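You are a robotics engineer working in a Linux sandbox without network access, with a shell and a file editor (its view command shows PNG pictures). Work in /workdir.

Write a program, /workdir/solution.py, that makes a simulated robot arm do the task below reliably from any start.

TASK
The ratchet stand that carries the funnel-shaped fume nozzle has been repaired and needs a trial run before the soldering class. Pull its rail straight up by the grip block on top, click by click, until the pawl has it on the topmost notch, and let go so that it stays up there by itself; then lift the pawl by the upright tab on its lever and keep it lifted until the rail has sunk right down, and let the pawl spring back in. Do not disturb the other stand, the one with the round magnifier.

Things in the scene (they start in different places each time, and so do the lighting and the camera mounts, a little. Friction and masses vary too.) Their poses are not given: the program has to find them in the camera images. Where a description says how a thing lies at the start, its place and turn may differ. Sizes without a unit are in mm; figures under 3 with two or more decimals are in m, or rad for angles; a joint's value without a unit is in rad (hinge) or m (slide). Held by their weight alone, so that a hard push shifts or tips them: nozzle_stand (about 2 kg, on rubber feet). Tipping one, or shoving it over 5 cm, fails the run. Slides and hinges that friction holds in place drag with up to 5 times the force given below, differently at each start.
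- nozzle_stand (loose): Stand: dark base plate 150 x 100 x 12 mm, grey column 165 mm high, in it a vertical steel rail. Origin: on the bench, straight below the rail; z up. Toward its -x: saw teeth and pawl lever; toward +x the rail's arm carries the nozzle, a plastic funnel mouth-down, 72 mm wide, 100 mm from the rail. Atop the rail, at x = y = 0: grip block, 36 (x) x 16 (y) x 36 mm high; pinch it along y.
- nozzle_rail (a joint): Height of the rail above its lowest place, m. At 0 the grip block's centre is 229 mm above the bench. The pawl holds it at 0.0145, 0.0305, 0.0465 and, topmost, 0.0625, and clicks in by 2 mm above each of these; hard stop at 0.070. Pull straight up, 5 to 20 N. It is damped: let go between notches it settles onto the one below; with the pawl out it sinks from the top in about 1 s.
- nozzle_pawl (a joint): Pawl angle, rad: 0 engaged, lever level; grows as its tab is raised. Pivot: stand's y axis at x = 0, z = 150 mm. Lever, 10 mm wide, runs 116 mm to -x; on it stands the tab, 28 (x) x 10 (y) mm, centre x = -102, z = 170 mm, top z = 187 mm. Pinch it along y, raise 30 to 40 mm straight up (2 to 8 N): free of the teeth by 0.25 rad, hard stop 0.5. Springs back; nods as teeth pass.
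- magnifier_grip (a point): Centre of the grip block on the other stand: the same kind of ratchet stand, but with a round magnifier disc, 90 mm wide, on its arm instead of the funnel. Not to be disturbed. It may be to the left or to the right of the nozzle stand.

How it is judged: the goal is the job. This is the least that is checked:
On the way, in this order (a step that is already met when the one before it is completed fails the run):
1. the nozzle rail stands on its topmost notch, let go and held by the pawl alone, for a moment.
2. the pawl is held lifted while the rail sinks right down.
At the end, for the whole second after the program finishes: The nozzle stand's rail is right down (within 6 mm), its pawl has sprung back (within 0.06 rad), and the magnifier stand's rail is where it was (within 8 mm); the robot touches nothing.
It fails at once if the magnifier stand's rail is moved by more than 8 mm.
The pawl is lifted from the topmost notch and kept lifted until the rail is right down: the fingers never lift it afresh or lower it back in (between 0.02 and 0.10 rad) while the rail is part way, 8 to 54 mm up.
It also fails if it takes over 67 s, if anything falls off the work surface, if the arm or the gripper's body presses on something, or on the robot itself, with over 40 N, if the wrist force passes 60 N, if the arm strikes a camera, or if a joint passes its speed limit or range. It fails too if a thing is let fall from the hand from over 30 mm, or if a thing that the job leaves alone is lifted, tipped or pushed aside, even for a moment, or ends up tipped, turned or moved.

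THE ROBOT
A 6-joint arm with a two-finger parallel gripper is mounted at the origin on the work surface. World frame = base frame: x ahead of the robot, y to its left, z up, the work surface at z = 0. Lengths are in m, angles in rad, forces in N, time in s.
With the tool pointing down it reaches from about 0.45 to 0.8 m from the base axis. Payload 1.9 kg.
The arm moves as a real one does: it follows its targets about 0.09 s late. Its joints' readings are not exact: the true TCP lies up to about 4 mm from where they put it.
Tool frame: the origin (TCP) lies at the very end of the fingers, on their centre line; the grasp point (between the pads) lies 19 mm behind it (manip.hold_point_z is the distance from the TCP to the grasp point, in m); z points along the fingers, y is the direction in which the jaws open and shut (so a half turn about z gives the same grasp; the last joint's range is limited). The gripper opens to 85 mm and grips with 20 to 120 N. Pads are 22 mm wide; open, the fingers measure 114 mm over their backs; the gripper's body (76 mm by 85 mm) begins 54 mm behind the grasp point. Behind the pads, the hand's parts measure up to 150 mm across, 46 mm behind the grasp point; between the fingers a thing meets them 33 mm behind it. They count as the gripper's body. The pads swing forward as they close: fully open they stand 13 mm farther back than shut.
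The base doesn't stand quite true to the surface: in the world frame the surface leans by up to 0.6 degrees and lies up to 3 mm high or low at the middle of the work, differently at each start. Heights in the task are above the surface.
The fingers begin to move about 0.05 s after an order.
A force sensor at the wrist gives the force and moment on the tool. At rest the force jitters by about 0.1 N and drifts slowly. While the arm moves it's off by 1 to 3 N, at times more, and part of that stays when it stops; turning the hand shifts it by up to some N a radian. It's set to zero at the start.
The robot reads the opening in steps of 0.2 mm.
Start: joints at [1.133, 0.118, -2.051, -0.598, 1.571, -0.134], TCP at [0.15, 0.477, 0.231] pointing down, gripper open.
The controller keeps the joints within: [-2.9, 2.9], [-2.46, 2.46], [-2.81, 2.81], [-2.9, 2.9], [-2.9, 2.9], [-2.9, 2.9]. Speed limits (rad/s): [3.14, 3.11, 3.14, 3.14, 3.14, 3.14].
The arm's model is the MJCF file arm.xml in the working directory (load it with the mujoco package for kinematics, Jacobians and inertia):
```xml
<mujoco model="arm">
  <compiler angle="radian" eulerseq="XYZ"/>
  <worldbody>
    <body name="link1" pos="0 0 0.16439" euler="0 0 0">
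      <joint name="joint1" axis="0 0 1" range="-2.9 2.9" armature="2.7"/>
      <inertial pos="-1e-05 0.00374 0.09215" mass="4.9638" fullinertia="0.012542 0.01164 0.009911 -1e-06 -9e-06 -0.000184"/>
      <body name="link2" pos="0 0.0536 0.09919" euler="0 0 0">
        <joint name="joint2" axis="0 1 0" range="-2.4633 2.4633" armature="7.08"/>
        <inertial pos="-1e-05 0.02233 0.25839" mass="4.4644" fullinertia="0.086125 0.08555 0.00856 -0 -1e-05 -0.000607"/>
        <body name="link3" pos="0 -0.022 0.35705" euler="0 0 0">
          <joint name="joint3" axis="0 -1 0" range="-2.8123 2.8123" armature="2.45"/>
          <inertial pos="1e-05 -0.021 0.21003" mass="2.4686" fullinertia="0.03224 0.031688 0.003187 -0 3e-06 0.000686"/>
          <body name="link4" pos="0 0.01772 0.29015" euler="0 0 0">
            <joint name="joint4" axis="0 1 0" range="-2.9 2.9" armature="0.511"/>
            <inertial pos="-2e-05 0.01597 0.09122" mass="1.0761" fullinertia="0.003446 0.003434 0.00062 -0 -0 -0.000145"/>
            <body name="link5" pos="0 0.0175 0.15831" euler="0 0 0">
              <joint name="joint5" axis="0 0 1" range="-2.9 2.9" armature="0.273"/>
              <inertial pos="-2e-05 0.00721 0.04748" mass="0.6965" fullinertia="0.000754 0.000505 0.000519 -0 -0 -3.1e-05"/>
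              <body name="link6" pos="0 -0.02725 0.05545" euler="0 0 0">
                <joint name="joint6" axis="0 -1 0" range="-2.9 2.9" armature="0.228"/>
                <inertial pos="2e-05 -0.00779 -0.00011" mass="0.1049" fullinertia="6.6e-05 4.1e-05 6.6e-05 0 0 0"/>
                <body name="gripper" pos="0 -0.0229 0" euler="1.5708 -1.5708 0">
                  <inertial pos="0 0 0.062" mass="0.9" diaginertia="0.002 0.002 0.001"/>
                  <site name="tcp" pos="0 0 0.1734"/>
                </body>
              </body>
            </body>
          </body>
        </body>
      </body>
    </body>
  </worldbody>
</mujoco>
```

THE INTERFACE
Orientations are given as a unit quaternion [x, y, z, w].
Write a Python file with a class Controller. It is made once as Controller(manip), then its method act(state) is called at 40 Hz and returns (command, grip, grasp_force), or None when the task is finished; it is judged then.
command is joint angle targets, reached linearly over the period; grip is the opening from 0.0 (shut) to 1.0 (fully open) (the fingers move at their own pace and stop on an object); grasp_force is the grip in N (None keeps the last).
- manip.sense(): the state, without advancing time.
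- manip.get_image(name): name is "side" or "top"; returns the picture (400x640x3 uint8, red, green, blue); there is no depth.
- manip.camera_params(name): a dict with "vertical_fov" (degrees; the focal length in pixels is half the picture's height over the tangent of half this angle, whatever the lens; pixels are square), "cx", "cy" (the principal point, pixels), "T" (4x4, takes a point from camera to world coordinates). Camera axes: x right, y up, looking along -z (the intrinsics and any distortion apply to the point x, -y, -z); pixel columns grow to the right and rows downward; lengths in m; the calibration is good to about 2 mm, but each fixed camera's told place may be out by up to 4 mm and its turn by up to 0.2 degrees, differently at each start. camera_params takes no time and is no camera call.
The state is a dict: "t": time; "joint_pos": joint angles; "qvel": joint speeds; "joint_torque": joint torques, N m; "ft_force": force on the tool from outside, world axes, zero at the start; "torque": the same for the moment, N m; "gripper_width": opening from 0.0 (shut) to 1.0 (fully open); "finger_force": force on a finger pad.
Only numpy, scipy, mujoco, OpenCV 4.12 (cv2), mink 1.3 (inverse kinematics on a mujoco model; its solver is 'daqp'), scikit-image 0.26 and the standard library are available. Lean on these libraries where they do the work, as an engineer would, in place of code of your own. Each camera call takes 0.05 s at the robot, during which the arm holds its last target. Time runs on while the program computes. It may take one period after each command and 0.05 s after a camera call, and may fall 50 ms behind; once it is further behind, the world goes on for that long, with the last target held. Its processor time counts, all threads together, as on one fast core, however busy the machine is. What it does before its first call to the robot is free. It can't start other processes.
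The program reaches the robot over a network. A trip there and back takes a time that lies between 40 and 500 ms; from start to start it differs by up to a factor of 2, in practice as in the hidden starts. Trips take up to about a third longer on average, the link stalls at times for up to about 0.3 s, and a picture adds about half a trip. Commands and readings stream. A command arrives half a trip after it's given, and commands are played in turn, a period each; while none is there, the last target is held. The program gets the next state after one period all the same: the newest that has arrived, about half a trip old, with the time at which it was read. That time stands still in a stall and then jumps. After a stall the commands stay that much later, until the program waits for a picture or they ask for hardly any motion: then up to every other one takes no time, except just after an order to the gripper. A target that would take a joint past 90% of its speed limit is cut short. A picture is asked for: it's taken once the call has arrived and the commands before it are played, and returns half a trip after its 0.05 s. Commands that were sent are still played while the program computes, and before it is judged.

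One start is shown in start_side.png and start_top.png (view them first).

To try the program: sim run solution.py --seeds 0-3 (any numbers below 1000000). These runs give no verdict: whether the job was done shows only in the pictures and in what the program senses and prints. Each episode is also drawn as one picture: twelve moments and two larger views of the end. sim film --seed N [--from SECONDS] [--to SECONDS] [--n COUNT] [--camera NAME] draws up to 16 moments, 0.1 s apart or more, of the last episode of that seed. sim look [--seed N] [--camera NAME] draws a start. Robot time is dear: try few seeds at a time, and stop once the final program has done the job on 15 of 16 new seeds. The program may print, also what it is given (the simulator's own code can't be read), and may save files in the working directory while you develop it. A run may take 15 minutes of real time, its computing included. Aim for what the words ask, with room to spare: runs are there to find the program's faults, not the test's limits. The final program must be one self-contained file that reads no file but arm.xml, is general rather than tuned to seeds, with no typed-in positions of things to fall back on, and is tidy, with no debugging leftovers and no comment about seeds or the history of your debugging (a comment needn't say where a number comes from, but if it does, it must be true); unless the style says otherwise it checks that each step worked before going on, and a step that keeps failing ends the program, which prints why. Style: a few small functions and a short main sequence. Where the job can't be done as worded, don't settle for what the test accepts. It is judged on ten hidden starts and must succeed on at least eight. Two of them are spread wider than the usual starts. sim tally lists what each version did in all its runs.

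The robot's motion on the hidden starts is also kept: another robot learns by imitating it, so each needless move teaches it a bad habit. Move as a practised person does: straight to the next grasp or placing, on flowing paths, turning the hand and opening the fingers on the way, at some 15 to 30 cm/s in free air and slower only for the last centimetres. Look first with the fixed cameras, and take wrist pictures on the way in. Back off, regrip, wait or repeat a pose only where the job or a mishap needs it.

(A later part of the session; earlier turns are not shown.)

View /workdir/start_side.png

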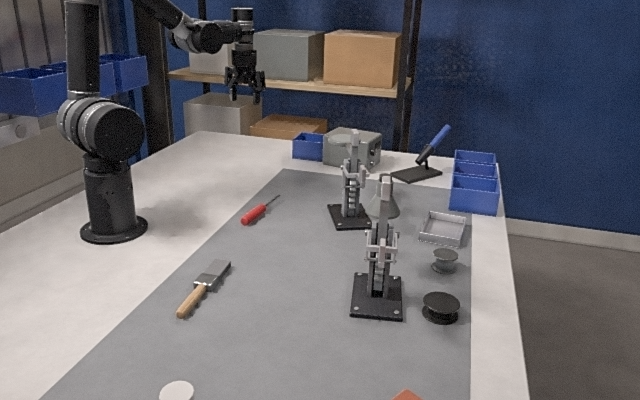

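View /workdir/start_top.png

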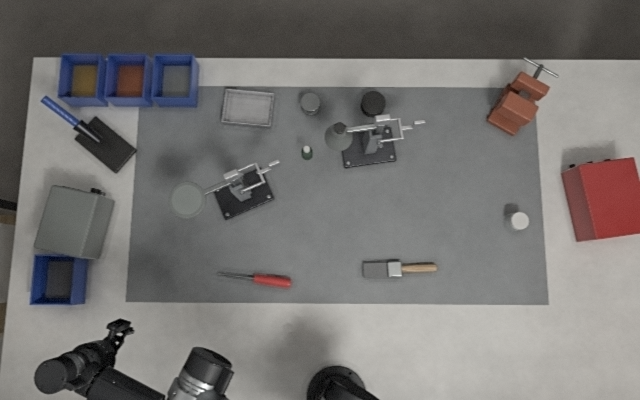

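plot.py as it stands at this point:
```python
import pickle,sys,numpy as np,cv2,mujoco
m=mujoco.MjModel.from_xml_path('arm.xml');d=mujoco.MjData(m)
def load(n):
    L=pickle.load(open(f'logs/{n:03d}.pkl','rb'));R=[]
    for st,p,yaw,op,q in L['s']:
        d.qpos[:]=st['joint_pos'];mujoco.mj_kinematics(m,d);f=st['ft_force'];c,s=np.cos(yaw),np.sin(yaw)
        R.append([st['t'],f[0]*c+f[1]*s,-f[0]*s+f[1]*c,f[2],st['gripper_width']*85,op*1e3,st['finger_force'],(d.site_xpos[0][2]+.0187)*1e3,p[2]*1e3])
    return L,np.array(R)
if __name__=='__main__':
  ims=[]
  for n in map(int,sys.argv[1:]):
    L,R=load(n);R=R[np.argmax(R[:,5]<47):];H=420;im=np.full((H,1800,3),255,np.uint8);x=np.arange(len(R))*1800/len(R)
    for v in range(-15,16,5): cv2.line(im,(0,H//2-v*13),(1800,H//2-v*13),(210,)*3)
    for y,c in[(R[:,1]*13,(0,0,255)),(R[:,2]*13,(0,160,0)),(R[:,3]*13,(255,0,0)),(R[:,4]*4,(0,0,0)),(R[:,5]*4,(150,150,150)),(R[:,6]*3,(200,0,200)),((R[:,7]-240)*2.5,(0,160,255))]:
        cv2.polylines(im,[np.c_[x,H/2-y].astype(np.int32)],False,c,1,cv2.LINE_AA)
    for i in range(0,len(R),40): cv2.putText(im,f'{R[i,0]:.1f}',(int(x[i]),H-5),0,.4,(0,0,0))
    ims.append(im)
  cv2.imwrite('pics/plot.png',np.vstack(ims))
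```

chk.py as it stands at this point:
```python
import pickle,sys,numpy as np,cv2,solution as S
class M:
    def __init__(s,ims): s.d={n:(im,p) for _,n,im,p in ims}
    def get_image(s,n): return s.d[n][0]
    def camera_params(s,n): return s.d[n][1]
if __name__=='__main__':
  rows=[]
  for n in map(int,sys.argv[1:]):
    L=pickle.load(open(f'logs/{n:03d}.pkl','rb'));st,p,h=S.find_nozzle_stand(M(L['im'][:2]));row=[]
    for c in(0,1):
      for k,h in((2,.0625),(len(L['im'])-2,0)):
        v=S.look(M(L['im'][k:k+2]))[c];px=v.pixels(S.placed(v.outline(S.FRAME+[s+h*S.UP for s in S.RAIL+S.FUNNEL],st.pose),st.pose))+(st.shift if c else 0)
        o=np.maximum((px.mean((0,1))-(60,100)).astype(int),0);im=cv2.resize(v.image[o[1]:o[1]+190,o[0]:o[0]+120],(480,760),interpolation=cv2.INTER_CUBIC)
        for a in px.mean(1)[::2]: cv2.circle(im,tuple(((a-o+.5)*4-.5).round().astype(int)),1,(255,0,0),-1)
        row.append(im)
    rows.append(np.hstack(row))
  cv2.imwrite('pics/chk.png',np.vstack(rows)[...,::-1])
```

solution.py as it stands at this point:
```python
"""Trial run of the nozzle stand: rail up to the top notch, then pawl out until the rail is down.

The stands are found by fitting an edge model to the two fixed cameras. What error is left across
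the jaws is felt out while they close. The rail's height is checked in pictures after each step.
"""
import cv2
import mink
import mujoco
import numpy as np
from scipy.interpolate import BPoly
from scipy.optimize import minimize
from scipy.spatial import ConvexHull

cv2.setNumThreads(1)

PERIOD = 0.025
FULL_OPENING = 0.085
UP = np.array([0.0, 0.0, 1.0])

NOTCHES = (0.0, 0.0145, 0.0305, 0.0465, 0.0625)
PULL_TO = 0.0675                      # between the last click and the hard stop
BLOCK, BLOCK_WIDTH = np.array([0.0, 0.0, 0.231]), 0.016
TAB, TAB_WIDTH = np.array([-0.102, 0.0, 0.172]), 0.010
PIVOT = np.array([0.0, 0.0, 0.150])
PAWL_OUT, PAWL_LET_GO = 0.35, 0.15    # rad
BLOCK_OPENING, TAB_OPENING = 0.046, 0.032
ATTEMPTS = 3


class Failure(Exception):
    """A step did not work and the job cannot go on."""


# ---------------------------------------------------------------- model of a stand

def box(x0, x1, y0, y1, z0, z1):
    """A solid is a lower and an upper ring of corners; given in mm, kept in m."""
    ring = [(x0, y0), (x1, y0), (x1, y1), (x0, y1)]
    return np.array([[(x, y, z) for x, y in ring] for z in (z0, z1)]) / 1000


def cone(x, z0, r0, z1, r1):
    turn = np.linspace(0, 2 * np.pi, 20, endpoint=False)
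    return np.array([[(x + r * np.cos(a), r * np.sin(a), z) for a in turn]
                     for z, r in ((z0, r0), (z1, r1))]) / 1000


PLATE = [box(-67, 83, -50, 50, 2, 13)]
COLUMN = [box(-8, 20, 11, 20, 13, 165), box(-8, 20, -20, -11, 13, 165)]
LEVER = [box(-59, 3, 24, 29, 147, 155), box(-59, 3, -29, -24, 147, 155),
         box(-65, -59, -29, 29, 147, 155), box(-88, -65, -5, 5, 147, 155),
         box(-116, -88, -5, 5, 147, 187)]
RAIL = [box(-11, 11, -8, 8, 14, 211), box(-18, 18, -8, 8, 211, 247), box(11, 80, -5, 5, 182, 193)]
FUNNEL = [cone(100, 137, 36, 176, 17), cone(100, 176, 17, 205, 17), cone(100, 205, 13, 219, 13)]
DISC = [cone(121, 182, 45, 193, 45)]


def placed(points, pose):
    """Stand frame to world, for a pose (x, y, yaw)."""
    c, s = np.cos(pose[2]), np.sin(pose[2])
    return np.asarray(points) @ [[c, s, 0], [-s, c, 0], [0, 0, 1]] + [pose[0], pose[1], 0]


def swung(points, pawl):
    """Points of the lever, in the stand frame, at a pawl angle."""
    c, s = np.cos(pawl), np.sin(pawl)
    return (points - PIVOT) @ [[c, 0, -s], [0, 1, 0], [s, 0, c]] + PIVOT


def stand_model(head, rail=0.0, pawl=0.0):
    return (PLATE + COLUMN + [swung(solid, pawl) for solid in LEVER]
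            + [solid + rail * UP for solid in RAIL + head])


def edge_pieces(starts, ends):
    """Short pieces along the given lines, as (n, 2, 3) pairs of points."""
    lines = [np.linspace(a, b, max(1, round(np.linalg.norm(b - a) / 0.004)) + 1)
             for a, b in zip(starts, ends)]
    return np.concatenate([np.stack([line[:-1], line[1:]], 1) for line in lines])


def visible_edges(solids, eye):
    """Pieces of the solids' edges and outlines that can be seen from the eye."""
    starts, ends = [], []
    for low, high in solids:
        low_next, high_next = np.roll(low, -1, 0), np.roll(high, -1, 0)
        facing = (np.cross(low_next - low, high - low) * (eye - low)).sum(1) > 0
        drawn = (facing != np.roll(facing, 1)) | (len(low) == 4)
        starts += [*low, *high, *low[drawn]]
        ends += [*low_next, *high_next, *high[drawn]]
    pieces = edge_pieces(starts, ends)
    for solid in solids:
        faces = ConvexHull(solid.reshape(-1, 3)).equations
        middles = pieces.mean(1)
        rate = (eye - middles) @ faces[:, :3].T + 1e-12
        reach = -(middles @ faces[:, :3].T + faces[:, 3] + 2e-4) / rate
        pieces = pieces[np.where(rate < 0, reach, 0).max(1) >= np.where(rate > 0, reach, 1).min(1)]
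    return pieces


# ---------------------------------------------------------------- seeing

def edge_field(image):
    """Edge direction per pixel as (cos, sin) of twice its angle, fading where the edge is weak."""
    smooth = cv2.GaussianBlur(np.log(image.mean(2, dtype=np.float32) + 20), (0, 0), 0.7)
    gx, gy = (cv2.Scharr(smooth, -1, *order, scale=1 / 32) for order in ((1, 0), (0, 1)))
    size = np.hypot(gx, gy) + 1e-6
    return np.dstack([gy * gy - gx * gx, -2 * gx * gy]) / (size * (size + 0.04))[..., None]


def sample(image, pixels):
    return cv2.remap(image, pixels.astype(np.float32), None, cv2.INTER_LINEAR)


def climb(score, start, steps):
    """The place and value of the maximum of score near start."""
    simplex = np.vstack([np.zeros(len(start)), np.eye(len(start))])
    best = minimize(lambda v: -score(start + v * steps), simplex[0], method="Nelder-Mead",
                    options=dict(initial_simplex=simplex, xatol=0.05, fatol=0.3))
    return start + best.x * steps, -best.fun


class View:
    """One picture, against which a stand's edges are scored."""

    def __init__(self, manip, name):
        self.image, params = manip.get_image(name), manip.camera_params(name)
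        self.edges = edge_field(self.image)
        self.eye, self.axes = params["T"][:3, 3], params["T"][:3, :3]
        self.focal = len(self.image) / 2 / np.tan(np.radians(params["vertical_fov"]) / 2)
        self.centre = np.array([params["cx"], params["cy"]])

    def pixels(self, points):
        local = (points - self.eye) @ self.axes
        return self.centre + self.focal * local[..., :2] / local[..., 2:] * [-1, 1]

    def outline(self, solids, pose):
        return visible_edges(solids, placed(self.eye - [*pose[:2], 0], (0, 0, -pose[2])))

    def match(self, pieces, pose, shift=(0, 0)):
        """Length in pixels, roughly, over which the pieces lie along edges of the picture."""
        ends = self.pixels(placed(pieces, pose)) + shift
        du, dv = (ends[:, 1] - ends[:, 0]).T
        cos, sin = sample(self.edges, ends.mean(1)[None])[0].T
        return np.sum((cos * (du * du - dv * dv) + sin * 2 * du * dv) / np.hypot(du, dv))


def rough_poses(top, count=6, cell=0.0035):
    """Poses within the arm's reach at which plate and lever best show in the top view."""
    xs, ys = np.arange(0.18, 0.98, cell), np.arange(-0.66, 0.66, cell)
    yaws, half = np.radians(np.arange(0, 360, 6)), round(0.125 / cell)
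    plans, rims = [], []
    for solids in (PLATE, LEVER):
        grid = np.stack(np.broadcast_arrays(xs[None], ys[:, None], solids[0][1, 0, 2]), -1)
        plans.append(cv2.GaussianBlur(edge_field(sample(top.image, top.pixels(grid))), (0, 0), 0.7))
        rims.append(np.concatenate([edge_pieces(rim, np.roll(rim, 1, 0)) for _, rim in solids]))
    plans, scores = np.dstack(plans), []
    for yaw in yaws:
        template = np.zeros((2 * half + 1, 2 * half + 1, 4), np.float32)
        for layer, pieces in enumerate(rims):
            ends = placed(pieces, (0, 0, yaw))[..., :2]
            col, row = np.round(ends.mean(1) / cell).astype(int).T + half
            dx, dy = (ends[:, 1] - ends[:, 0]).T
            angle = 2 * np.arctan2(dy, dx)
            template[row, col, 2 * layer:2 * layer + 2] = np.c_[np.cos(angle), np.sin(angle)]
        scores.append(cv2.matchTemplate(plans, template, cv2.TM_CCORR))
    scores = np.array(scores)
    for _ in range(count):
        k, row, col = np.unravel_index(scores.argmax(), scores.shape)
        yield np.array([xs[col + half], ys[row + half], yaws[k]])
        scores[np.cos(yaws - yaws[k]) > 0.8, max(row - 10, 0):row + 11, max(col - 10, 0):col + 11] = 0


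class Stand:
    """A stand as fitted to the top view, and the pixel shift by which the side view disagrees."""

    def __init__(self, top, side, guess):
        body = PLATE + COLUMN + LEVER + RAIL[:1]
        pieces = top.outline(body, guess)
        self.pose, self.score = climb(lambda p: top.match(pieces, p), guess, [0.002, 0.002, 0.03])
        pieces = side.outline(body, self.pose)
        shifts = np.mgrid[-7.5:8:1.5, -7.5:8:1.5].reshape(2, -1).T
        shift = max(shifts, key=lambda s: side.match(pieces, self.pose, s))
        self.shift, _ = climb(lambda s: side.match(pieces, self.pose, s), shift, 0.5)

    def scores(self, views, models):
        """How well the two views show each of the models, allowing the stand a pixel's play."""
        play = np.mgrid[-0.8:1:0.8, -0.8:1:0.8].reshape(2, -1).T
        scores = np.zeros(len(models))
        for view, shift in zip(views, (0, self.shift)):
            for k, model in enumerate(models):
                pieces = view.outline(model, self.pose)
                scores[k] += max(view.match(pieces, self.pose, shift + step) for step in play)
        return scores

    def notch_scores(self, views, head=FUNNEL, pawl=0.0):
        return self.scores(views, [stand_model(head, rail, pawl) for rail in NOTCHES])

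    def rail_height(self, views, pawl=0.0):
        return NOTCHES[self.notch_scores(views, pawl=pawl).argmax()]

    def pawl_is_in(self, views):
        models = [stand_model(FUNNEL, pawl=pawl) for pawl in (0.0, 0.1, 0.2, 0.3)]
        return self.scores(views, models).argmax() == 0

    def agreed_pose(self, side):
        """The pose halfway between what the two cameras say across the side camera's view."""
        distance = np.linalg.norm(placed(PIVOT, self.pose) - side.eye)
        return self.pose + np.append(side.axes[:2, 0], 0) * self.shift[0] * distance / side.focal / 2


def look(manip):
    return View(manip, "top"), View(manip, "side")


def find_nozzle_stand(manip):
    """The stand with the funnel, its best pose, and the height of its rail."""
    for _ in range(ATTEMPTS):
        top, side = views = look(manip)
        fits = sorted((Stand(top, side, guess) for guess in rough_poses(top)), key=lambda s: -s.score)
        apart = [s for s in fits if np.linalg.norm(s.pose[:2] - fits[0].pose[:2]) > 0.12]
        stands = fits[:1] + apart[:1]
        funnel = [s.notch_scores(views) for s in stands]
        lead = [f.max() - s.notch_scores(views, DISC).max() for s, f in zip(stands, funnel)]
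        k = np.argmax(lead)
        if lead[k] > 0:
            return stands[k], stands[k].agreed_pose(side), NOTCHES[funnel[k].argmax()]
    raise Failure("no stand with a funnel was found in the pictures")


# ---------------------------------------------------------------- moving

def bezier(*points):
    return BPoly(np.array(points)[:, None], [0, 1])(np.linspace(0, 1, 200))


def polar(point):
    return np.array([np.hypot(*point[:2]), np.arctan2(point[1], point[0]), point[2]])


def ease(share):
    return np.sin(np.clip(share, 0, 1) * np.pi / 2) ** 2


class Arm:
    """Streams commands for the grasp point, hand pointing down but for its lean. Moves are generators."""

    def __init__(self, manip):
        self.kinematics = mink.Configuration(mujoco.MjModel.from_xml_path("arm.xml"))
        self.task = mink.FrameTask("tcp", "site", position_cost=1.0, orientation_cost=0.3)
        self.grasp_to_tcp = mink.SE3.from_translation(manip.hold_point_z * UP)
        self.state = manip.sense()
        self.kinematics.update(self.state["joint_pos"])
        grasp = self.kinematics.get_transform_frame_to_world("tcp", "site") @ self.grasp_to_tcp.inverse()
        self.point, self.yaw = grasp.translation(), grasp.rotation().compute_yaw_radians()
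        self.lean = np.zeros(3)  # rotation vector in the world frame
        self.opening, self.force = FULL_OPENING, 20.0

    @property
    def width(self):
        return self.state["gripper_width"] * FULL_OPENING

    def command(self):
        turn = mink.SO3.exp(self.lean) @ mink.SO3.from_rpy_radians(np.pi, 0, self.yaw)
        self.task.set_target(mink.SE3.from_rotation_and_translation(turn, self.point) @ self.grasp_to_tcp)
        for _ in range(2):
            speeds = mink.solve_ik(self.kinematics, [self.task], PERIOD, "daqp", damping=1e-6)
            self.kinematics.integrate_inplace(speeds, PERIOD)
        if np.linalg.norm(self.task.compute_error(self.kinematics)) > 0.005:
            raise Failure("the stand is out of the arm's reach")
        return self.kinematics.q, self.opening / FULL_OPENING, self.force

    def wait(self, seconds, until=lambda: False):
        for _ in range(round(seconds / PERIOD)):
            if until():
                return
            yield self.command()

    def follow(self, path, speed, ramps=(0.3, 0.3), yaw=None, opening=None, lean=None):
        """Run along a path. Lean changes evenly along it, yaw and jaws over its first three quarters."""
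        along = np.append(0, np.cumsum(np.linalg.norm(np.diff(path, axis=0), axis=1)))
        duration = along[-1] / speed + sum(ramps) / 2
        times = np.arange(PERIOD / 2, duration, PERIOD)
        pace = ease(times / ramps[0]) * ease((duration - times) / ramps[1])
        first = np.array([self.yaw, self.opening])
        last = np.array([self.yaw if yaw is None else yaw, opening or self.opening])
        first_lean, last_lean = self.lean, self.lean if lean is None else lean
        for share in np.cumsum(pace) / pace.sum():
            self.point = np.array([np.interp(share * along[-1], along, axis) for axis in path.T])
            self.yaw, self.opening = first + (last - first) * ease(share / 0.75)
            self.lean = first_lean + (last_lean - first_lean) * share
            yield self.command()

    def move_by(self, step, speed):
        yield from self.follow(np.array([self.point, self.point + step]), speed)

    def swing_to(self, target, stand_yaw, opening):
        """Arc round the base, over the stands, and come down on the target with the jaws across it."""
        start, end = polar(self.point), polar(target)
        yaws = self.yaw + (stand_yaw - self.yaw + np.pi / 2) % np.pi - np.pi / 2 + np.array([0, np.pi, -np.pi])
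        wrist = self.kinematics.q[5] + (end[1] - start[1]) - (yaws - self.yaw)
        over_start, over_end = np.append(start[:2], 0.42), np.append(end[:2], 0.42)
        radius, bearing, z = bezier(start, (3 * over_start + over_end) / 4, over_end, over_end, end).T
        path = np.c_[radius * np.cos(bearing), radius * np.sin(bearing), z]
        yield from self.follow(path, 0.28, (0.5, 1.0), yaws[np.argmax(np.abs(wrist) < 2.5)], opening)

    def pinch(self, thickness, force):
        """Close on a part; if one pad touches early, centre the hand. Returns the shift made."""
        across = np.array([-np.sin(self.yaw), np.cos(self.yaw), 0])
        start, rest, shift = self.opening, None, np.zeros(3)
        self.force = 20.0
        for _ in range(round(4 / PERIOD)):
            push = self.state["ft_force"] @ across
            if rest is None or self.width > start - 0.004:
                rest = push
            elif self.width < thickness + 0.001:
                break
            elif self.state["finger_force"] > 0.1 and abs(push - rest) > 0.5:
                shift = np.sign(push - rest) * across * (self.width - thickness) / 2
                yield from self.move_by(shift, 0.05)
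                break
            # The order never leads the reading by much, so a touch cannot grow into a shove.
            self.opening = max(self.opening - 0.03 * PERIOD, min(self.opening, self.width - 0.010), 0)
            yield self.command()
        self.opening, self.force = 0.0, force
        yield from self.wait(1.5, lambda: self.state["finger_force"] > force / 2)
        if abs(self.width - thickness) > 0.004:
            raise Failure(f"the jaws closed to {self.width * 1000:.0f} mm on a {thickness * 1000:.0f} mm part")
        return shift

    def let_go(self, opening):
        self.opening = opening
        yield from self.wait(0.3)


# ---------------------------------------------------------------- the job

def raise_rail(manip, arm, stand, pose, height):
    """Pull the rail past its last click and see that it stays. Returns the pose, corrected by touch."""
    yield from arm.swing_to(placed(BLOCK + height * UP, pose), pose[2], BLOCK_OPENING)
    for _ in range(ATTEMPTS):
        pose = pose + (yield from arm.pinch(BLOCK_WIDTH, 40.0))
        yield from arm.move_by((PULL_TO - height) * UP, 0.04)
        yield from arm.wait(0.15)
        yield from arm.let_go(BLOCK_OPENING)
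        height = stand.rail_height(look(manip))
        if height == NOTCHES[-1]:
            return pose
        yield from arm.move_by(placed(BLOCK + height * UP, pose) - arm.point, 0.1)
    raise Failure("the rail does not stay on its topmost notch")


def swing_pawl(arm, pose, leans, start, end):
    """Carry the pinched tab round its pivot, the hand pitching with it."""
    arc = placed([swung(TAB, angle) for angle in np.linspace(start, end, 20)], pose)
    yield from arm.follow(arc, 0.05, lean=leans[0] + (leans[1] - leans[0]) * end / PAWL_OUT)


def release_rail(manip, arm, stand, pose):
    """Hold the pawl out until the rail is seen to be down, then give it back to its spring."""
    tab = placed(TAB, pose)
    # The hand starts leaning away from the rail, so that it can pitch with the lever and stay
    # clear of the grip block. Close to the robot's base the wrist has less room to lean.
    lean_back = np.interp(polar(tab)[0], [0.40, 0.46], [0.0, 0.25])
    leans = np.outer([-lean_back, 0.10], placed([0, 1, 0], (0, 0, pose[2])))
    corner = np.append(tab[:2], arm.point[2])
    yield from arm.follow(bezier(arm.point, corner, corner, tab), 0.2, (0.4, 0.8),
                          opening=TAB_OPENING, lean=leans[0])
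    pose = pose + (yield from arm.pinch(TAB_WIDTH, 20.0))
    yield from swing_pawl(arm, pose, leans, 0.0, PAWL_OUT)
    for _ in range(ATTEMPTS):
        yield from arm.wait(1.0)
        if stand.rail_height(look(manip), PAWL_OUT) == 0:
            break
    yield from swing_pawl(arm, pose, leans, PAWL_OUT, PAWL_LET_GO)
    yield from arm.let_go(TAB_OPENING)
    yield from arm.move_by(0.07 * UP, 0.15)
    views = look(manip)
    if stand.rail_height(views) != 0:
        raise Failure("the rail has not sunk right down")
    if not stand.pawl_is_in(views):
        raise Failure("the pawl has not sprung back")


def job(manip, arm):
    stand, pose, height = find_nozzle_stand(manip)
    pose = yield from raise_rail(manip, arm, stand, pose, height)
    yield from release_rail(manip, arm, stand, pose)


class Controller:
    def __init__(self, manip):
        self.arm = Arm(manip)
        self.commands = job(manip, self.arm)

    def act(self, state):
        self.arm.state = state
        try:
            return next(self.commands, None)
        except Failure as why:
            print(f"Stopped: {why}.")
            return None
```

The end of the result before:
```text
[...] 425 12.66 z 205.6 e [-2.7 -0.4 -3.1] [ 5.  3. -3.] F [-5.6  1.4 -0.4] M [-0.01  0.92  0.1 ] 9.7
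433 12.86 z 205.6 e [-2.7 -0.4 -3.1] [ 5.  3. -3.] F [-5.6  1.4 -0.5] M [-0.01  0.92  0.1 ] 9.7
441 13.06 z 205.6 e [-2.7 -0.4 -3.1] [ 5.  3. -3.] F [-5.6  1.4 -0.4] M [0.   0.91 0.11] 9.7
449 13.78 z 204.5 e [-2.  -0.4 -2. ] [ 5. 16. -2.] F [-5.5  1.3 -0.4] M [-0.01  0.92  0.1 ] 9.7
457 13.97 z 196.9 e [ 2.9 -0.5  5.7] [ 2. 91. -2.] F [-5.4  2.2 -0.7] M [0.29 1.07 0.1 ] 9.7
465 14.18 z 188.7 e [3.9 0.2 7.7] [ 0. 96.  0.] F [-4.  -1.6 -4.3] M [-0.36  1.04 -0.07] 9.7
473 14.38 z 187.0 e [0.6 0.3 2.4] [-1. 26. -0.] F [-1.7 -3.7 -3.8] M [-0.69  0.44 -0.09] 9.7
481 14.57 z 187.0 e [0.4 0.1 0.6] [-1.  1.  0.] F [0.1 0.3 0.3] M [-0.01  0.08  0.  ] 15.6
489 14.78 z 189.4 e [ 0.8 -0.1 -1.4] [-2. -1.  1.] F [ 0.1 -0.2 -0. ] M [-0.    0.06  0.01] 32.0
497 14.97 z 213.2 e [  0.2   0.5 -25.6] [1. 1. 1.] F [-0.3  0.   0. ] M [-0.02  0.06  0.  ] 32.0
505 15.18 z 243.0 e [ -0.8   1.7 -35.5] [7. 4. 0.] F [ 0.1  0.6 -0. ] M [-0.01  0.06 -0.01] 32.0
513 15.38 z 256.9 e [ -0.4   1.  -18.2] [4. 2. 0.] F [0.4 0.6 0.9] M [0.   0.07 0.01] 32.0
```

```bash
cd /workdir; python - <<'E'
s=open('solution.py').read()
def rep(a,b):
    global s
    assert s.count(a)==1,a
    s=s.replace(a,b)
rep('''        """The pose halfway between what the two cameras say across the side camera's view."""
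        distance = np.linalg.norm(placed(PIVOT, self.pose) - side.eye)
        return self.pose + np.append(side.axes[:2, 0], 0) * self.shift[0] * distance / side.focal / 2
''','''        """The pose moved over the bench by half of what the side view disagrees."""
        pixel_size = np.linalg.norm(placed(PIVOT, self.pose) - side.eye) / side.focal
        disagreement = side.axes[:2, :2] @ (self.shift * [1, -1]) * pixel_size
        return self.pose + np.append(disagreement / 2, 0)
''')
rep("(0.0, 0.1, 0.2, 0.3)","(0.0, PAWL_LET_GO, PAWL_OUT)")
rep('''            break
    yield from swing_pawl(arm, pose, leans, PAWL_OUT''','''            break
    # The hand may hide the rail here, so the verdict is left to the pictures taken after it is off.
    yield from swing_pawl(arm, pose, leans, PAWL_OUT''')
rep('''    yield from release_rail(manip, arm, stand, pose)
''','''    yield from release_rail(manip, arm, stand, pose)
    print("Done: the rail held on its topmost notch, sank right down, and the pawl is back in.")
''')
rep('''        yaws = self.yaw + (stand_yaw - self.yaw + np.pi / 2) % np.pi - np.pi / 2 + np.array([0, np.pi, -np.pi])
        wrist = self.kinematics.q[5] + (end[1] - start[1]) - (yaws - self.yaw)
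''','''        turns = (stand_yaw - self.yaw + np.pi / 2) % np.pi - np.pi / 2 + np.array([0, np.pi, -np.pi])
        last_joint = self.kinematics.q[5] + (end[1] - start[1]) - turns
        yaw = self.yaw + turns[np.argmax(np.abs(last_joint) < 2.5)]
''')
rep("yaws[np.argmax(np.abs(wrist) < 2.5)], opening","yaw, opening")
open('solution.py','w').write(s)
E
cat solution.py devtail.py > dev.py; sim run dev.py --seeds 4-7; python plot.py 5 6 7 8
```

View /workdir/pics/plot.png

```text
seed 4: ran (18.26 s, 1.82 s of it while the program computed)
  peaks (forces smoothed over 0.04 s; joint_speed as a share of its limit): {'wrist_N': 12.57, 'joint_speed': 0.27}
  printed:
      sc 0 14 [ 0.55  -0.155  1.22 ] [ 0.6 -0.2] 359 [   0.  -64.  -93.  -73. -155.] 930
      sc 0 14 [0.587 0.223 1.307] [-0.1 -1.4] 355 [-172.    0. -156. -178. -191.] 861
      sc 0 12 [ 0.55  -0.155  1.22 ] [ 0.6 -0.2] 359 [   0. -136. -136. -135. -204.] 1025
      sc 0 12 [0.587 0.223 1.307] [-0.1 -1.4] 355 [-77.   0. -41. -53. -57.] 719
      pinch 4.88 6.38 [ 4.1 -1.1 -0. ] 15.8 20.3
      sc 269 14 [0.587 0.223 1.307] [-0.1 -1.4] 355 [-220. -207. -203. -155.    0.] 620
      pinch 10.72 11.69 [0. 0. 0.] 9.7 21.7
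      sc 453 14 [0.587 0.223 1.307] [-0.1 -1.4] 355 [   0.  -99. -184. -219. -238.] 552
      sc 525 14 [0.587 0.223 1.307] [-0.1 -1.4] 355 [   0. -130. -198. -193. -235.] 734
      sc 525 14 [0.587 0.223 1.307] [-0.1 -1.4] 355 [   0.  -39. -106.] 734
    Done: the rail held on its topmost notch, sank right down, and the pawl is back in.
    log 5
seed 5: ran (19.43 s, 1.79 s of it while the program computed)
  peaks (forces smoothed over 0.04 s; joint_speed as a share of its limit): {'wrist_N': 11.63, 'joint_speed': 0.26}
  printed:
      sc 0 14 [0.595 0.303 1.061] [ 0.2 -0.5] 398 [  0. -38. -54. -89. -96.] 846
      sc 0 14 [ 0.482 -0.194  1.13 ] [0.5 1.9] 304 [-244.    0. -179. -296. -290.] 1254
      sc 0 12 [0.595 0.303 1.061] [ 0.2 -0.5] 398 [   0. -105. -141. -195. -237.] 978
      sc 0 12 [ 0.482 -0.194  1.13 ] [0.5 1.9] 304 [-147.    0. -121. -131. -118.] 1071
      pinch 6.03 7.6 [ 3.5 -1.7 -0. ] 15.4 41.8
      sc 314 14 [ 0.482 -0.194  1.13 ] [0.5 1.9] 304 [-383. -365. -353. -263.    0.] 1064
      pinch 11.9 12.85 [0. 0. 0.] 9.7 21.5
      sc 498 14 [ 0.482 -0.194  1.13 ] [0.5 1.9] 304 [   0. -174. -270. -261. -312.] 1125
      sc 570 14 [ 0.482 -0.194  1.13 ] [0.5 1.9] 304 [   0. -203. -317. -302. -354.] 1194
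      sc 570 14 [ 0.482 -0.194  1.13 ] [0.5 1.9] 304 [   0. -140. -194.] 1194
    Done: the rail held on its topmost notch, sank right down, and the pawl is back in.
    log 6
seed 6: ran (19.52 s, 1.94 s of it while the program computed)
  peaks (forces smoothed over 0.04 s; joint_speed as a share of its limit): {'wrist_N': 12.4, 'joint_speed': 0.26}
  printed:
      sc 0 14 [0.524 0.368 1.588] [ 1.3 -0.4] 366 [ -94.    0.  -73. -130. -174.] 722
      sc 0 14 [ 0.63  -0.183  1.28 ] [ 1.7 -0.4] 331 [  0. -48. -59. -46. -97.] 952
      sc 0 12 [0.524 0.368 1.588] [ 1.3 -0.4] 366 [-61.   0. -14. -20. -46.] 604
      sc 0 12 [ 0.63  -0.183  1.28 ] [ 1.7 -0.4] 331 [   0.  -84.  -60. -101. -120.] 1031
      pinch 4.48 6.03 [ 2.7  0.  -0. ] 15.4 42.2
      sc 256 14 [0.524 0.368 1.588] [ 1.3 -0.4] 366 [-106.  -84.  -82.  -57.    0.] 566
      pinch 10.32 11.34 [0. 0. 0.] 9.9 12.3
      sc 443 14 [0.524 0.368 1.588] [ 1.3 -0.4] 366 [-116.  -29.    0.  -66. -127.] 457
      sc 483 14 [0.524 0.368 1.588] [ 1.3 -0.4] 366 [   0.  -31.  -77.  -84. -116.] 429
      sc 555 14 [0.524 0.368 1.588] [ 1.3 -0.4] 366 [   0.  -84. -126. -158. -186.] 530
      sc 555 14 [0.524 0.368 1.588] [ 1.3 -0.4] 366 [  0. -43. -44.] 530
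    Done: the rail held on its topmost notch, sank right down, and the pawl is back in.
    log 8
seed 7: ran (19.48 s, 1.76 s of it while the program computed)
  peaks (forces smoothed over 0.04 s; joint_speed as a share of its limit): {'wrist_N': 11.18, 'joint_speed': 0.24}
  printed:
      sc 0 14 [ 0.558 -0.203  1.154] [-0.1  0.6] 342 [-204.    0. -192. -233. -256.] 1169
      sc 0 14 [0.593 0.337 1.883] [-0.7 -0.6] 320 [  0. -29. -29. -30. -61.] 636
      sc 0 12 [ 0.558 -0.203  1.154] [-0.1  0.6] 342 [-102.    0.  -76.  -40.  -56.] 999
      sc 0 12 [0.593 0.337 1.883] [-0.7 -0.6] 320 [   0.  -81. -101. -135. -194.] 764
      pinch 5.99 7.5 [ 2.6 -1.2 -0. ] 15.6 26.4
      sc 318 14 [ 0.558 -0.203  1.154] [-0.1  0.6] 342 [-347. -305. -316. -237.    0.] 1015
      pinch 11.72 13.15 [-1.   0.5  0. ] 9.7 21.4
      sc 521 14 [ 0.558 -0.203  1.154] [-0.1  0.6] 342 [   0. -120. -230. -246. -273.] 1066
      sc 593 14 [ 0.558 -0.203  1.154] [-0.1  0.6] 342 [   0. -148. -251. -279. -292.] 1111
      sc 593 14 [ 0.558 -0.203  1.154] [-0.1  0.6] 342 [   0. -104. -163.] 1111
    Done: the rail held on its topmost notch, sank right down, and the pawl is back in.
    log 7
seed 4 drawn, picture: /workdir/pics/film_17_4.png
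seed 5 drawn, picture: /workdir/pics/film_17_5.png
seed 6 drawn, picture: /workdir/pics/film_17_6.png
seed 7 drawn, picture: /workdir/pics/film_17_7.png
4 run
```

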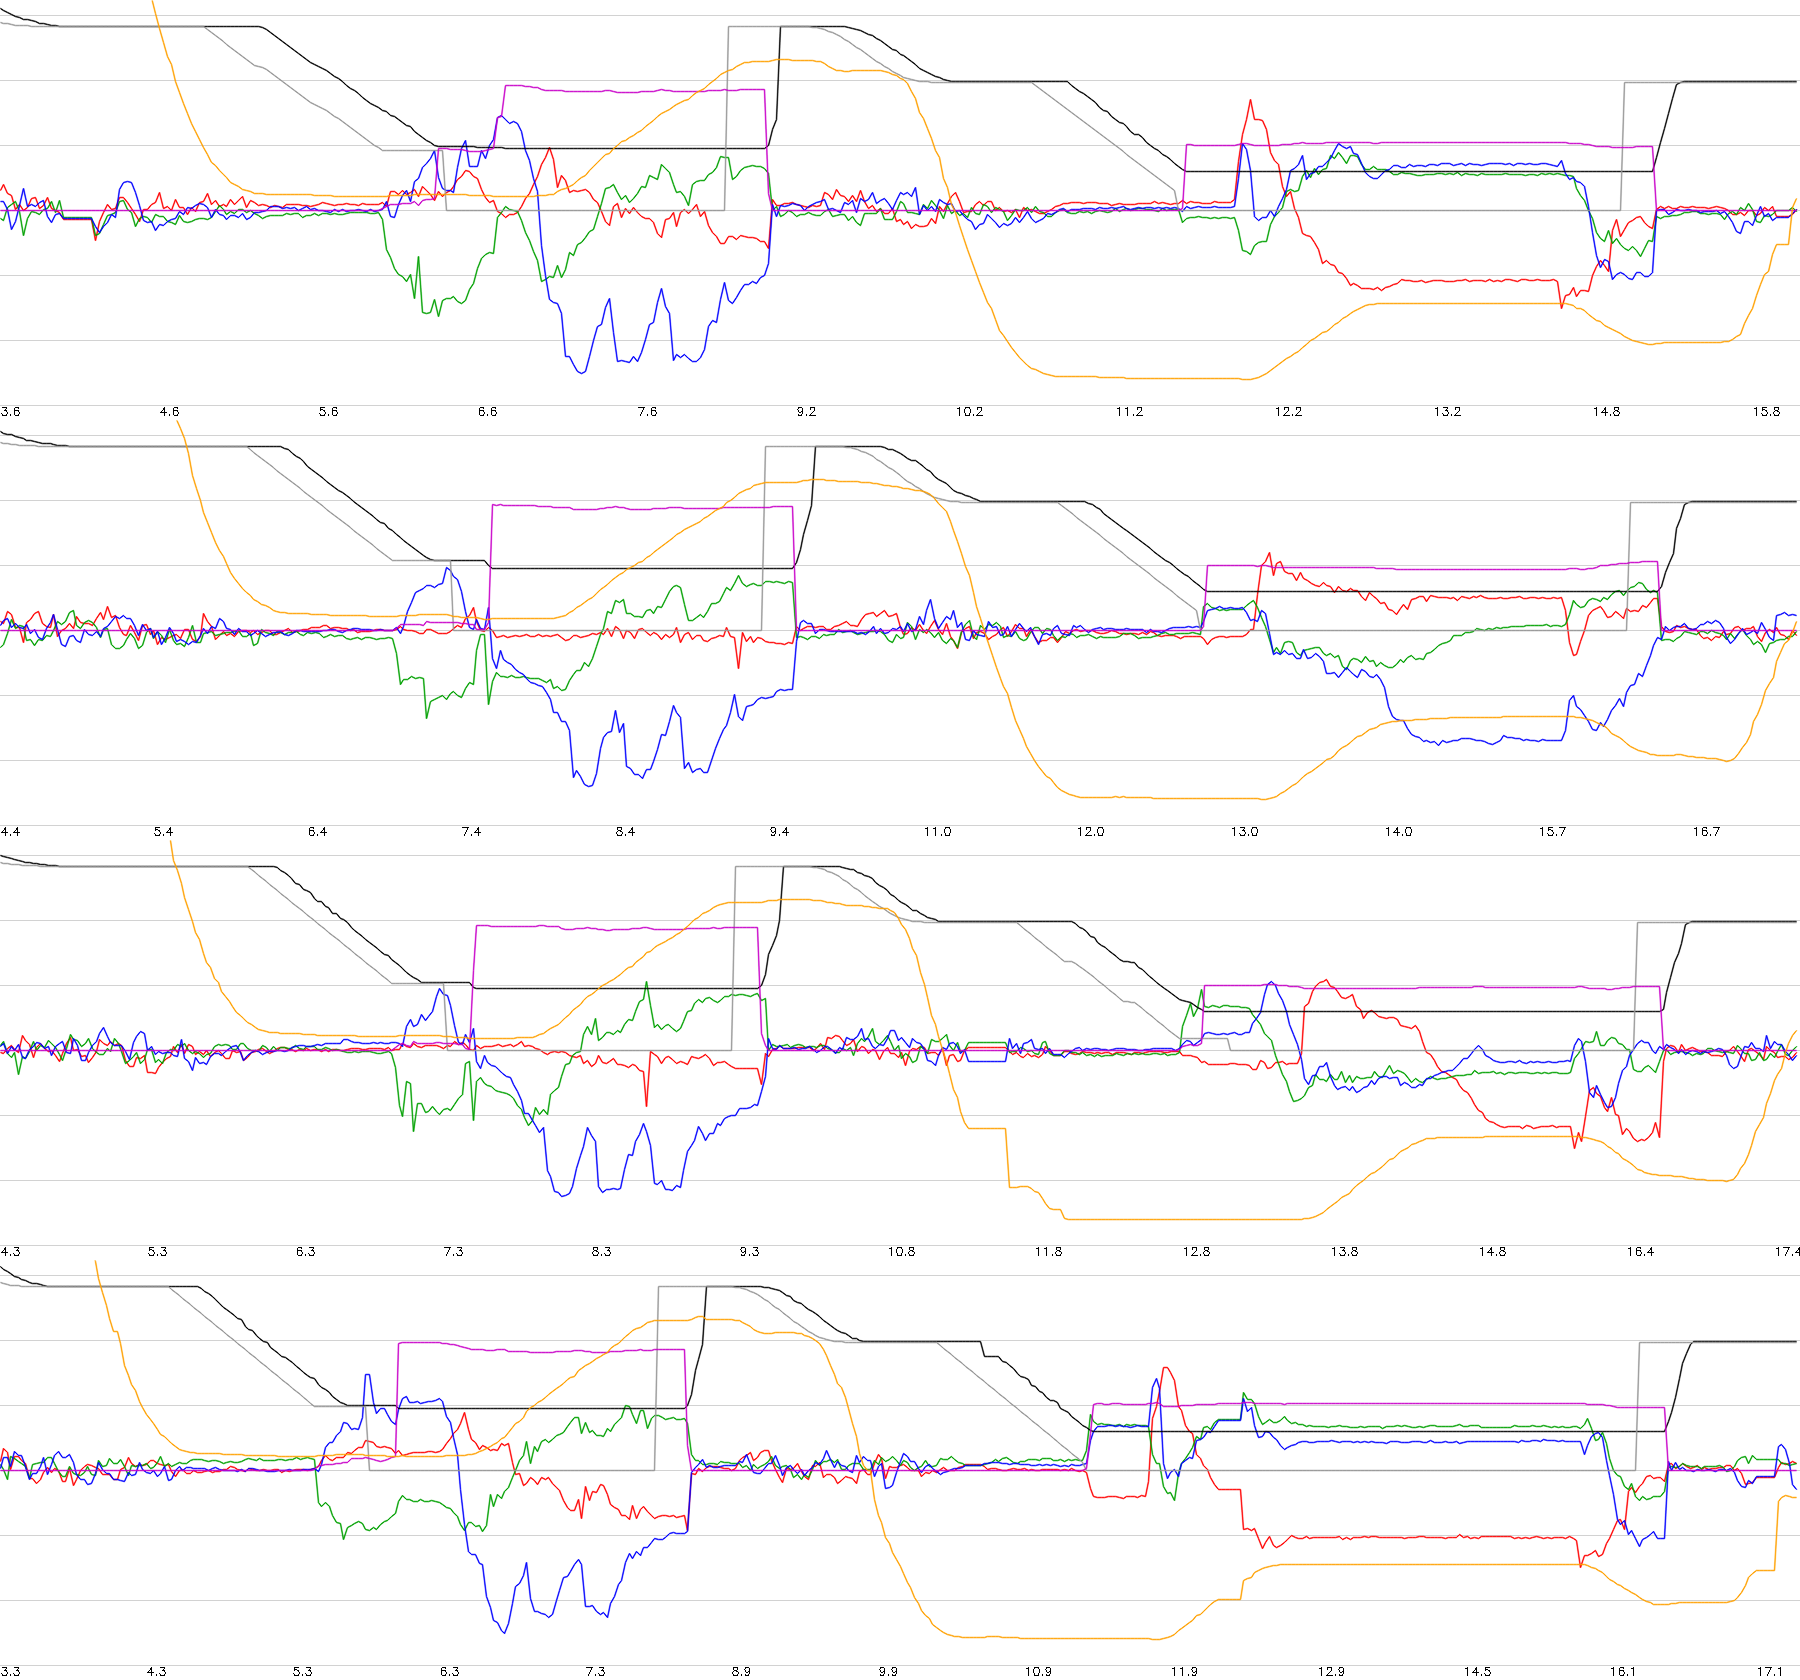

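```bash
cd /workdir; sim film --seed 6 --from 11.5 --to 16.5 --n 16 --camera side; cat > t6.py <<'E'
import pickle,cv2,numpy as np,solution as S
from chk import M
L=pickle.load(open('logs/008.pkl','rb'));st,p,h=S.find_nozzle_stand(M(L['im'][:2]));rows=[]
for c in (0,1):
  row=[]
  for k in (2,4,6,8):
    v=S.look(M(L['im'][k:k+2]))[c];o=(v.pixels(S.placed([0,0,.16],p))-(50,70)).astype(int)
    row.append(cv2.resize(v.image[o[1]:o[1]+140,o[0]:o[0]+100],None,fx=5,fy=5,interpolation=cv2.INTER_CUBIC))
  rows.append(np.hstack(row))
cv2.imwrite('pics/chk.png',np.vstack(rows)[...,::-1])
E
python t6.py
```

View /workdir/pics/chk.png

```text
picture: /workdir/pics/part_0_6.png
```

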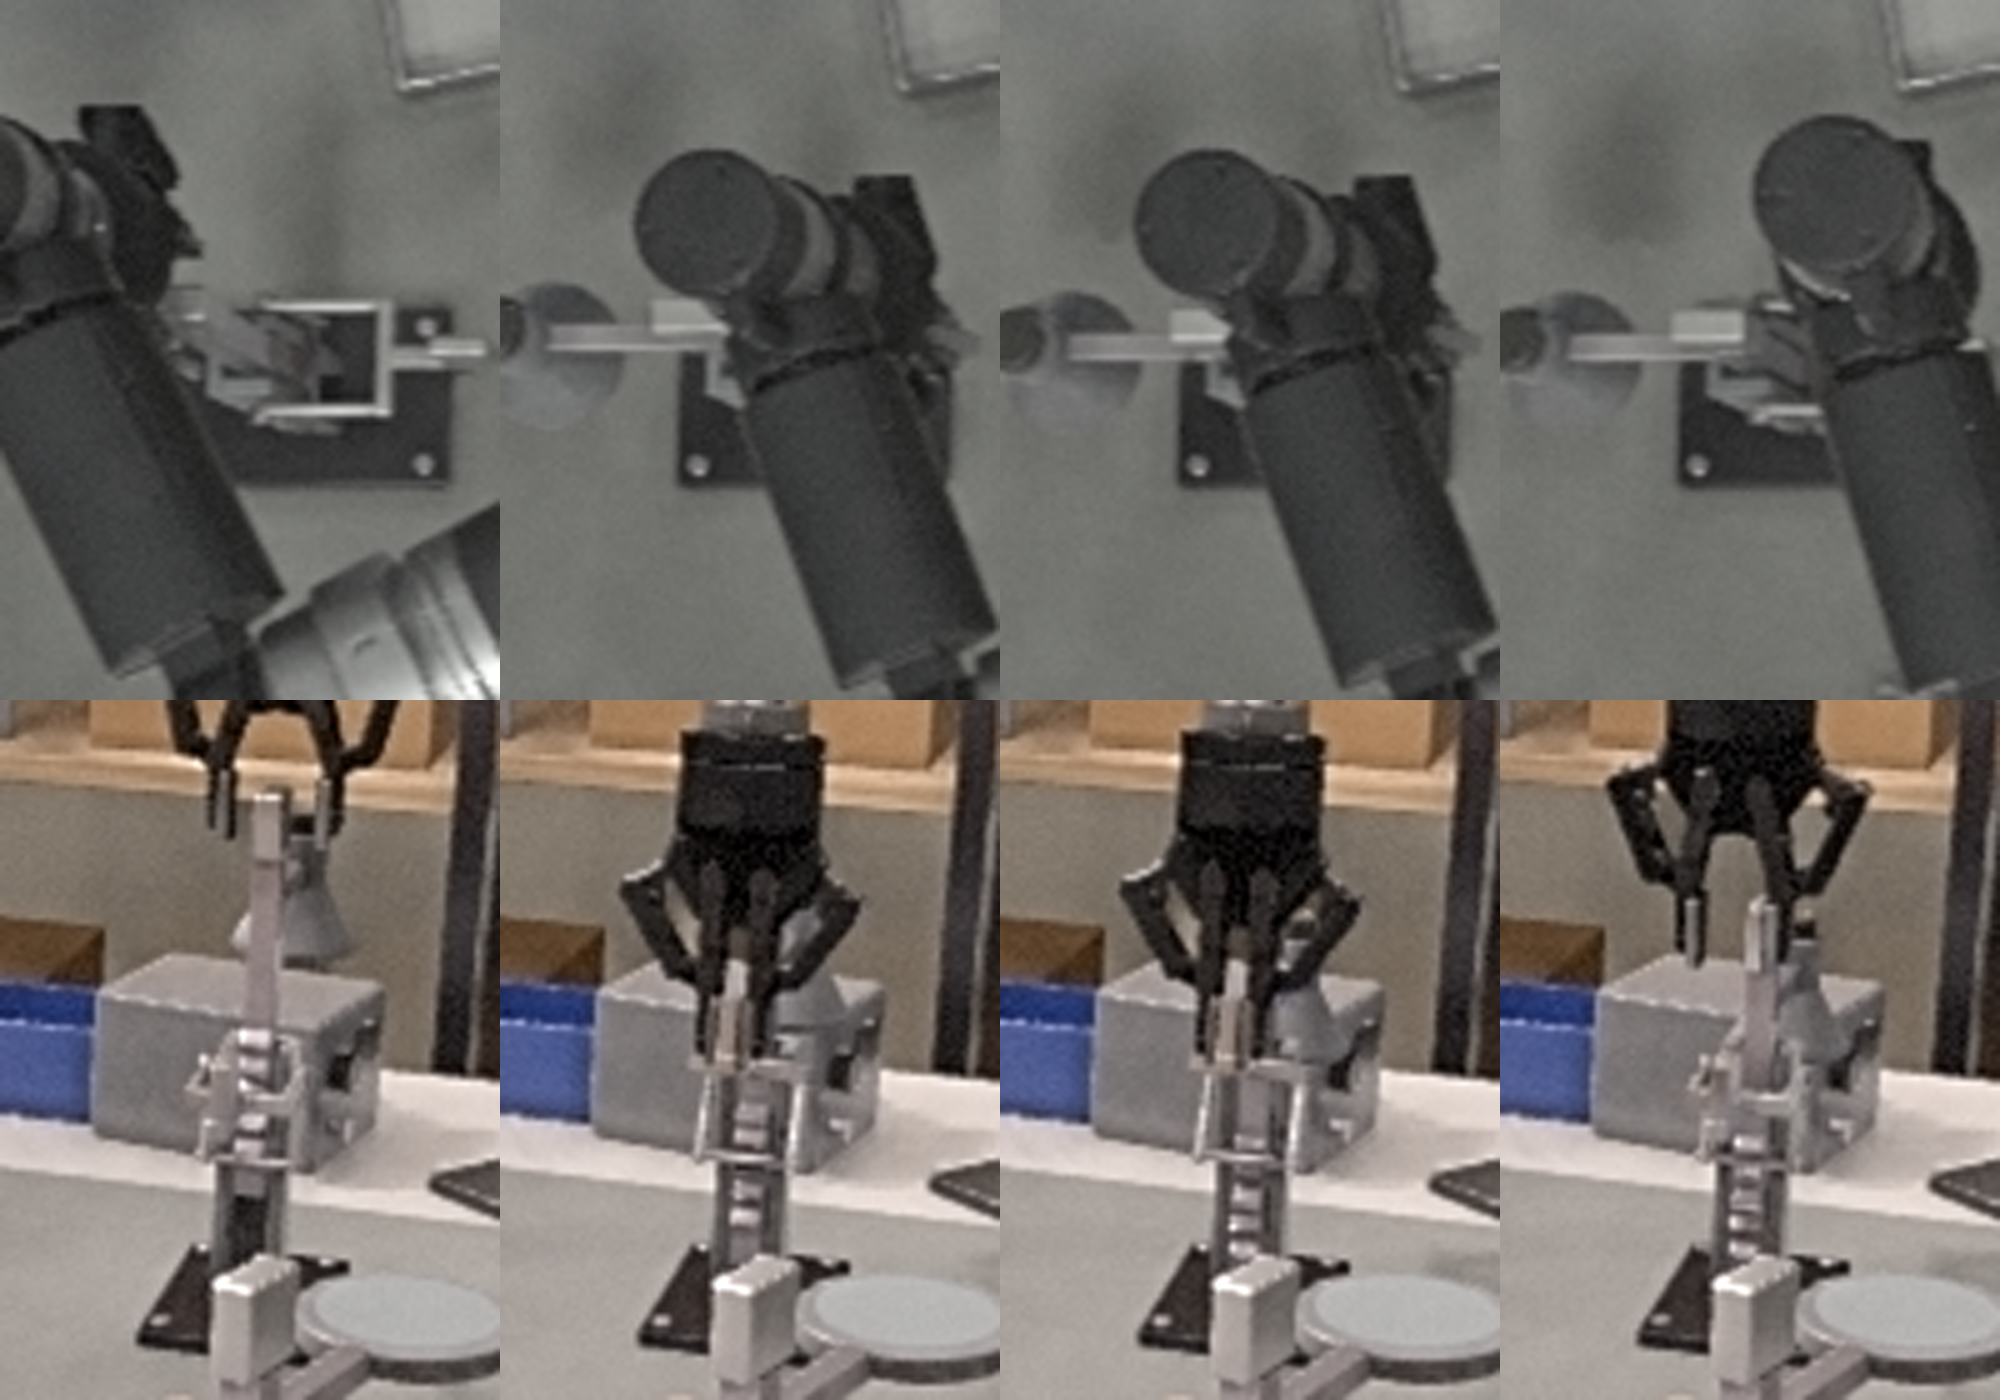

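```bash
cd /workdir; python - <<'E'
s=open('solution.py').read()
def rep(a,b):
    global s
    assert s.count(a)==1,a
    s=s.replace(a,b)
rep("arm.wait(1.0)","arm.wait(1.3)")
rep("over_start, over_end = np.append(start[:2], 0.42), np.append(end[:2], 0.42)","over_end = end + 0.13 * UP\n        over_start = np.append(start[:2], over_end[2])")
open('solution.py','w').write(s)
E
cat > t7.py <<'E'
import solution as S,numpy as np,pickle,mujoco,itertools
st0=pickle.load(open('data/cap000.pkl','rb'))['state']
class M:
    hold_point_z=.0187
    def sense(s): return st0
S.look=lambda m:None
class St:
    n=0
    def rail_height(s,v,pawl=0): s.n+=1; return .0625 if s.n==1 else 0
    def pawl_is_in(s,v): return True
def pinch(self,t,f):
    yield self.command(); return np.zeros(3)
S.Arm.pinch=pinch
for x,y,yaw in itertools.product((.40,.55,.70),(-.3,-.1,.2,.42),(35,90,145)):
    a=S.Arm(M());p=np.array([x,y,np.radians(yaw)]);s=St();Q=[];cl=[];P=[];msg=''
    def job():
        q=yield from S.raise_rail(None,a,s,p,.0145); yield from S.release_rail(None,a,s,q)
    try:
        for c in job():
            Q.append(c[0]);P.append(a.point);d=a.kinematics.data;top=S.placed([0,0,.30],p);A,B=d.xpos[4],d.xpos[6]
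            u=np.clip((top-A)@(B-A)/((B-A)@(B-A)),0,1);cl.append(np.linalg.norm(A+u*(B-A)-top))
    except S.Failure as e: msg=str(e)
    Q=np.array(Q);P=np.array(P);n=np.argmax(np.linalg.norm(P[:,:2]-p[:2],axis=1)<.012)
    print(x,y,yaw,'rtab',S.polar(S.placed(S.TAB,p))[0].round(2),abs(Q).max(0).round(2),'v',(abs(np.diff(Q,axis=0)).max()*40).round(2),'link',round(min(cl),3),'z@12mm',P[n,2].round(3),msg)
E
python t7.py
```

```text
0.4 -0.3 35 rtab 0.48 [1.13 0.24 2.27 0.9  1.82 1.71] v 0.75 link 0.108 z@12mm 0.312 
0.4 -0.3 90 rtab 0.57 [1.13 0.45 2.06 0.87 1.71 2.54] v 0.73 link 0.098 z@12mm 0.312 
0.4 -0.3 145 rtab 0.6 [1.13 0.56 2.06 0.87 1.59 0.35] v 0.93 link 0.084 z@12mm 0.312 
0.4 -0.1 35 rtab 0.35 [1.13 0.37 2.63 0.99 1.57 1.27] v 1.03 link 0.108 z@12mm 0.319 
0.4 -0.1 90 rtab 0.45 [1.13 0.24 2.36 0.92 1.73 2.27] v 0.83 link 0.105 z@12mm 0.319 
0.4 -0.1 145 rtab 0.51 [1.13 0.33 2.31 0.98 1.61 0.6 ] v 0.83 link 0.086 z@12mm 0.319 
0.4 0.2 35 rtab 0.35 [1.13 0.38 2.65 0.99 1.57 0.38] v 1.03 link 0.108 z@12mm 0.329 
0.4 0.2 90 rtab 0.41 [1.13 0.19 2.47 1.   1.62 1.52] v 0.93 link 0.108 z@12mm 0.329 
0.4 0.2 145 rtab 0.5 [1.13 0.3  2.22 0.92 1.73 2.46] v 2.06 link 0.101 z@12mm 0.329 
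0.4 0.42 35 rtab 0.48 [1.13 0.38 2.46 1.52 1.58 0.14] v 1.43 link 0.108 z@12mm 0.332 
0.4 0.42 90 rtab 0.51 [1.13 0.35 2.28 1.17 1.8  1.11] v 1.03 link 0.108 z@12mm 0.332 
0.4 0.42 145 rtab 0.6 [1.13 0.52 2.05 0.73 1.79 2.09] v 2.36 link 0.108 z@12mm 0.332 
0.55 -0.3 35 rtab 0.59 [1.13 0.48 2.05 0.87 1.82 1.46] v 0.74 link 0.108 z@12mm 0.309 
0.55 -0.3 90 rtab 0.68 [1.13 0.72 2.05 0.65 1.75 2.37] v 0.66 link 0.102 z@12mm 0.309 
0.55 -0.3 145 rtab 0.73 [1.13 0.92 2.05 0.64 1.57 0.43] v 1.35 link 0.084 z@12mm 0.309 
0.55 -0.1 35 rtab 0.49 [1.13 0.31 2.33 1.17 1.8  1.16] v 1.04 link 0.108 z@12mm 0.313 
0.55 -0.1 90 rtab 0.59 [1.13 0.48 2.05 0.76 1.78 2.13] v 0.73 link 0.107 z@12mm 0.313 
0.55 -0.1 145 rtab 0.65 [1.13 0.68 2.05 0.78 1.63 0.64] v 0.98 link 0.088 z@12mm 0.313 
0.55 0.2 35 rtab 0.49 [1.13 0.37 2.43 1.45 1.69 0.49] v 1.34 link 0.108 z@12mm 0.322 
0.55 0.2 90 rtab 0.56 [1.13 0.41 2.05 0.84 1.82 1.61] v 0.79 link 0.108 z@12mm 0.322 
0.55 0.2 145 rtab 0.65 [1.13 0.65 2.05 0.73 1.73 2.48] v 1.71 link 0.1 z@12mm 0.322 
0.55 0.42 35 rtab 0.59 [1.13 0.61 2.08 1.3  1.59 0.16] v 1.21 link 0.108 z@12mm 0.322 
0.55 0.42 90 rtab 0.64 [1.13 0.61 2.05 0.9  1.81 1.22] v 0.82 link 0.108 z@12mm 0.322 
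0.55 0.42 145 rtab 0.73 [1.13 0.84 2.05 0.6  1.78 2.18] v 1.8 link 0.106 z@12mm 0.322 
0.7 -0.3 35 rtab 0.71 [1.13 0.82 2.05 0.7  1.81 1.29] v 0.8 link 0.108 z@12mm 0.307 
0.7 -0.3 90 rtab 0.81 [1.13 1.18 2.05 0.6  1.77 2.24] v 1.52 link 0.105 z@12mm 0.307 
0.7 -0.3 145 rtab 0.86 [1.13 1.09 2.05 0.6  1.58 0.49] v 5.82 link 0.123 z@12mm 0.307 the stand is out of the arm's reach
0.7 -0.1 35 rtab 0.64 [1.13 0.65 2.05 0.98 1.79 1.02] v 0.91 link 0.108 z@12mm 0.311 
0.7 -0.1 90 rtab 0.73 [1.13 0.82 2.05 0.6  1.8  2.02] v 0.63 link 0.108 z@12mm 0.311 
0.7 -0.1 145 rtab 0.8 [1.13 1.23 2.05 0.6  1.61 0.67] v 4.44 link 0.123 z@12mm 0.311 the stand is out of the arm's reach
0.7 0.2 35 rtab 0.63 [1.13 0.71 2.05 1.15 1.7  0.52] v 1.22 link 0.108 z@12mm 0.317 
0.7 0.2 90 rtab 0.71 [1.13 0.74 2.05 0.6  1.82 1.6 ] v 0.65 link 0.108 z@12mm 0.317 
0.7 0.2 145 rtab 0.8 [1.13 1.18 2.05 0.6  1.72 2.49] v 1.7 link 0.099 z@12mm 0.317 
0.7 0.42 35 rtab 0.71 [1.13 1.12 2.05 0.6  1.57 0.18] v 4.66 link 0.219 z@12mm 0.249 the stand is out of the arm's reach
0.7 0.42 90 rtab 0.77 [1.13 1.12 2.05 0.6  1.57 1.08] v 4.66 link 0.219 z@12mm 0.249 the stand is out of the arm's reach
0.7 0.42 145 rtab 0.86 [1.13 1.12 2.05 0.6  1.57 2.04] v 4.66 link 0.219 z@12mm 0.249 the stand is out of the arm's reach
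```

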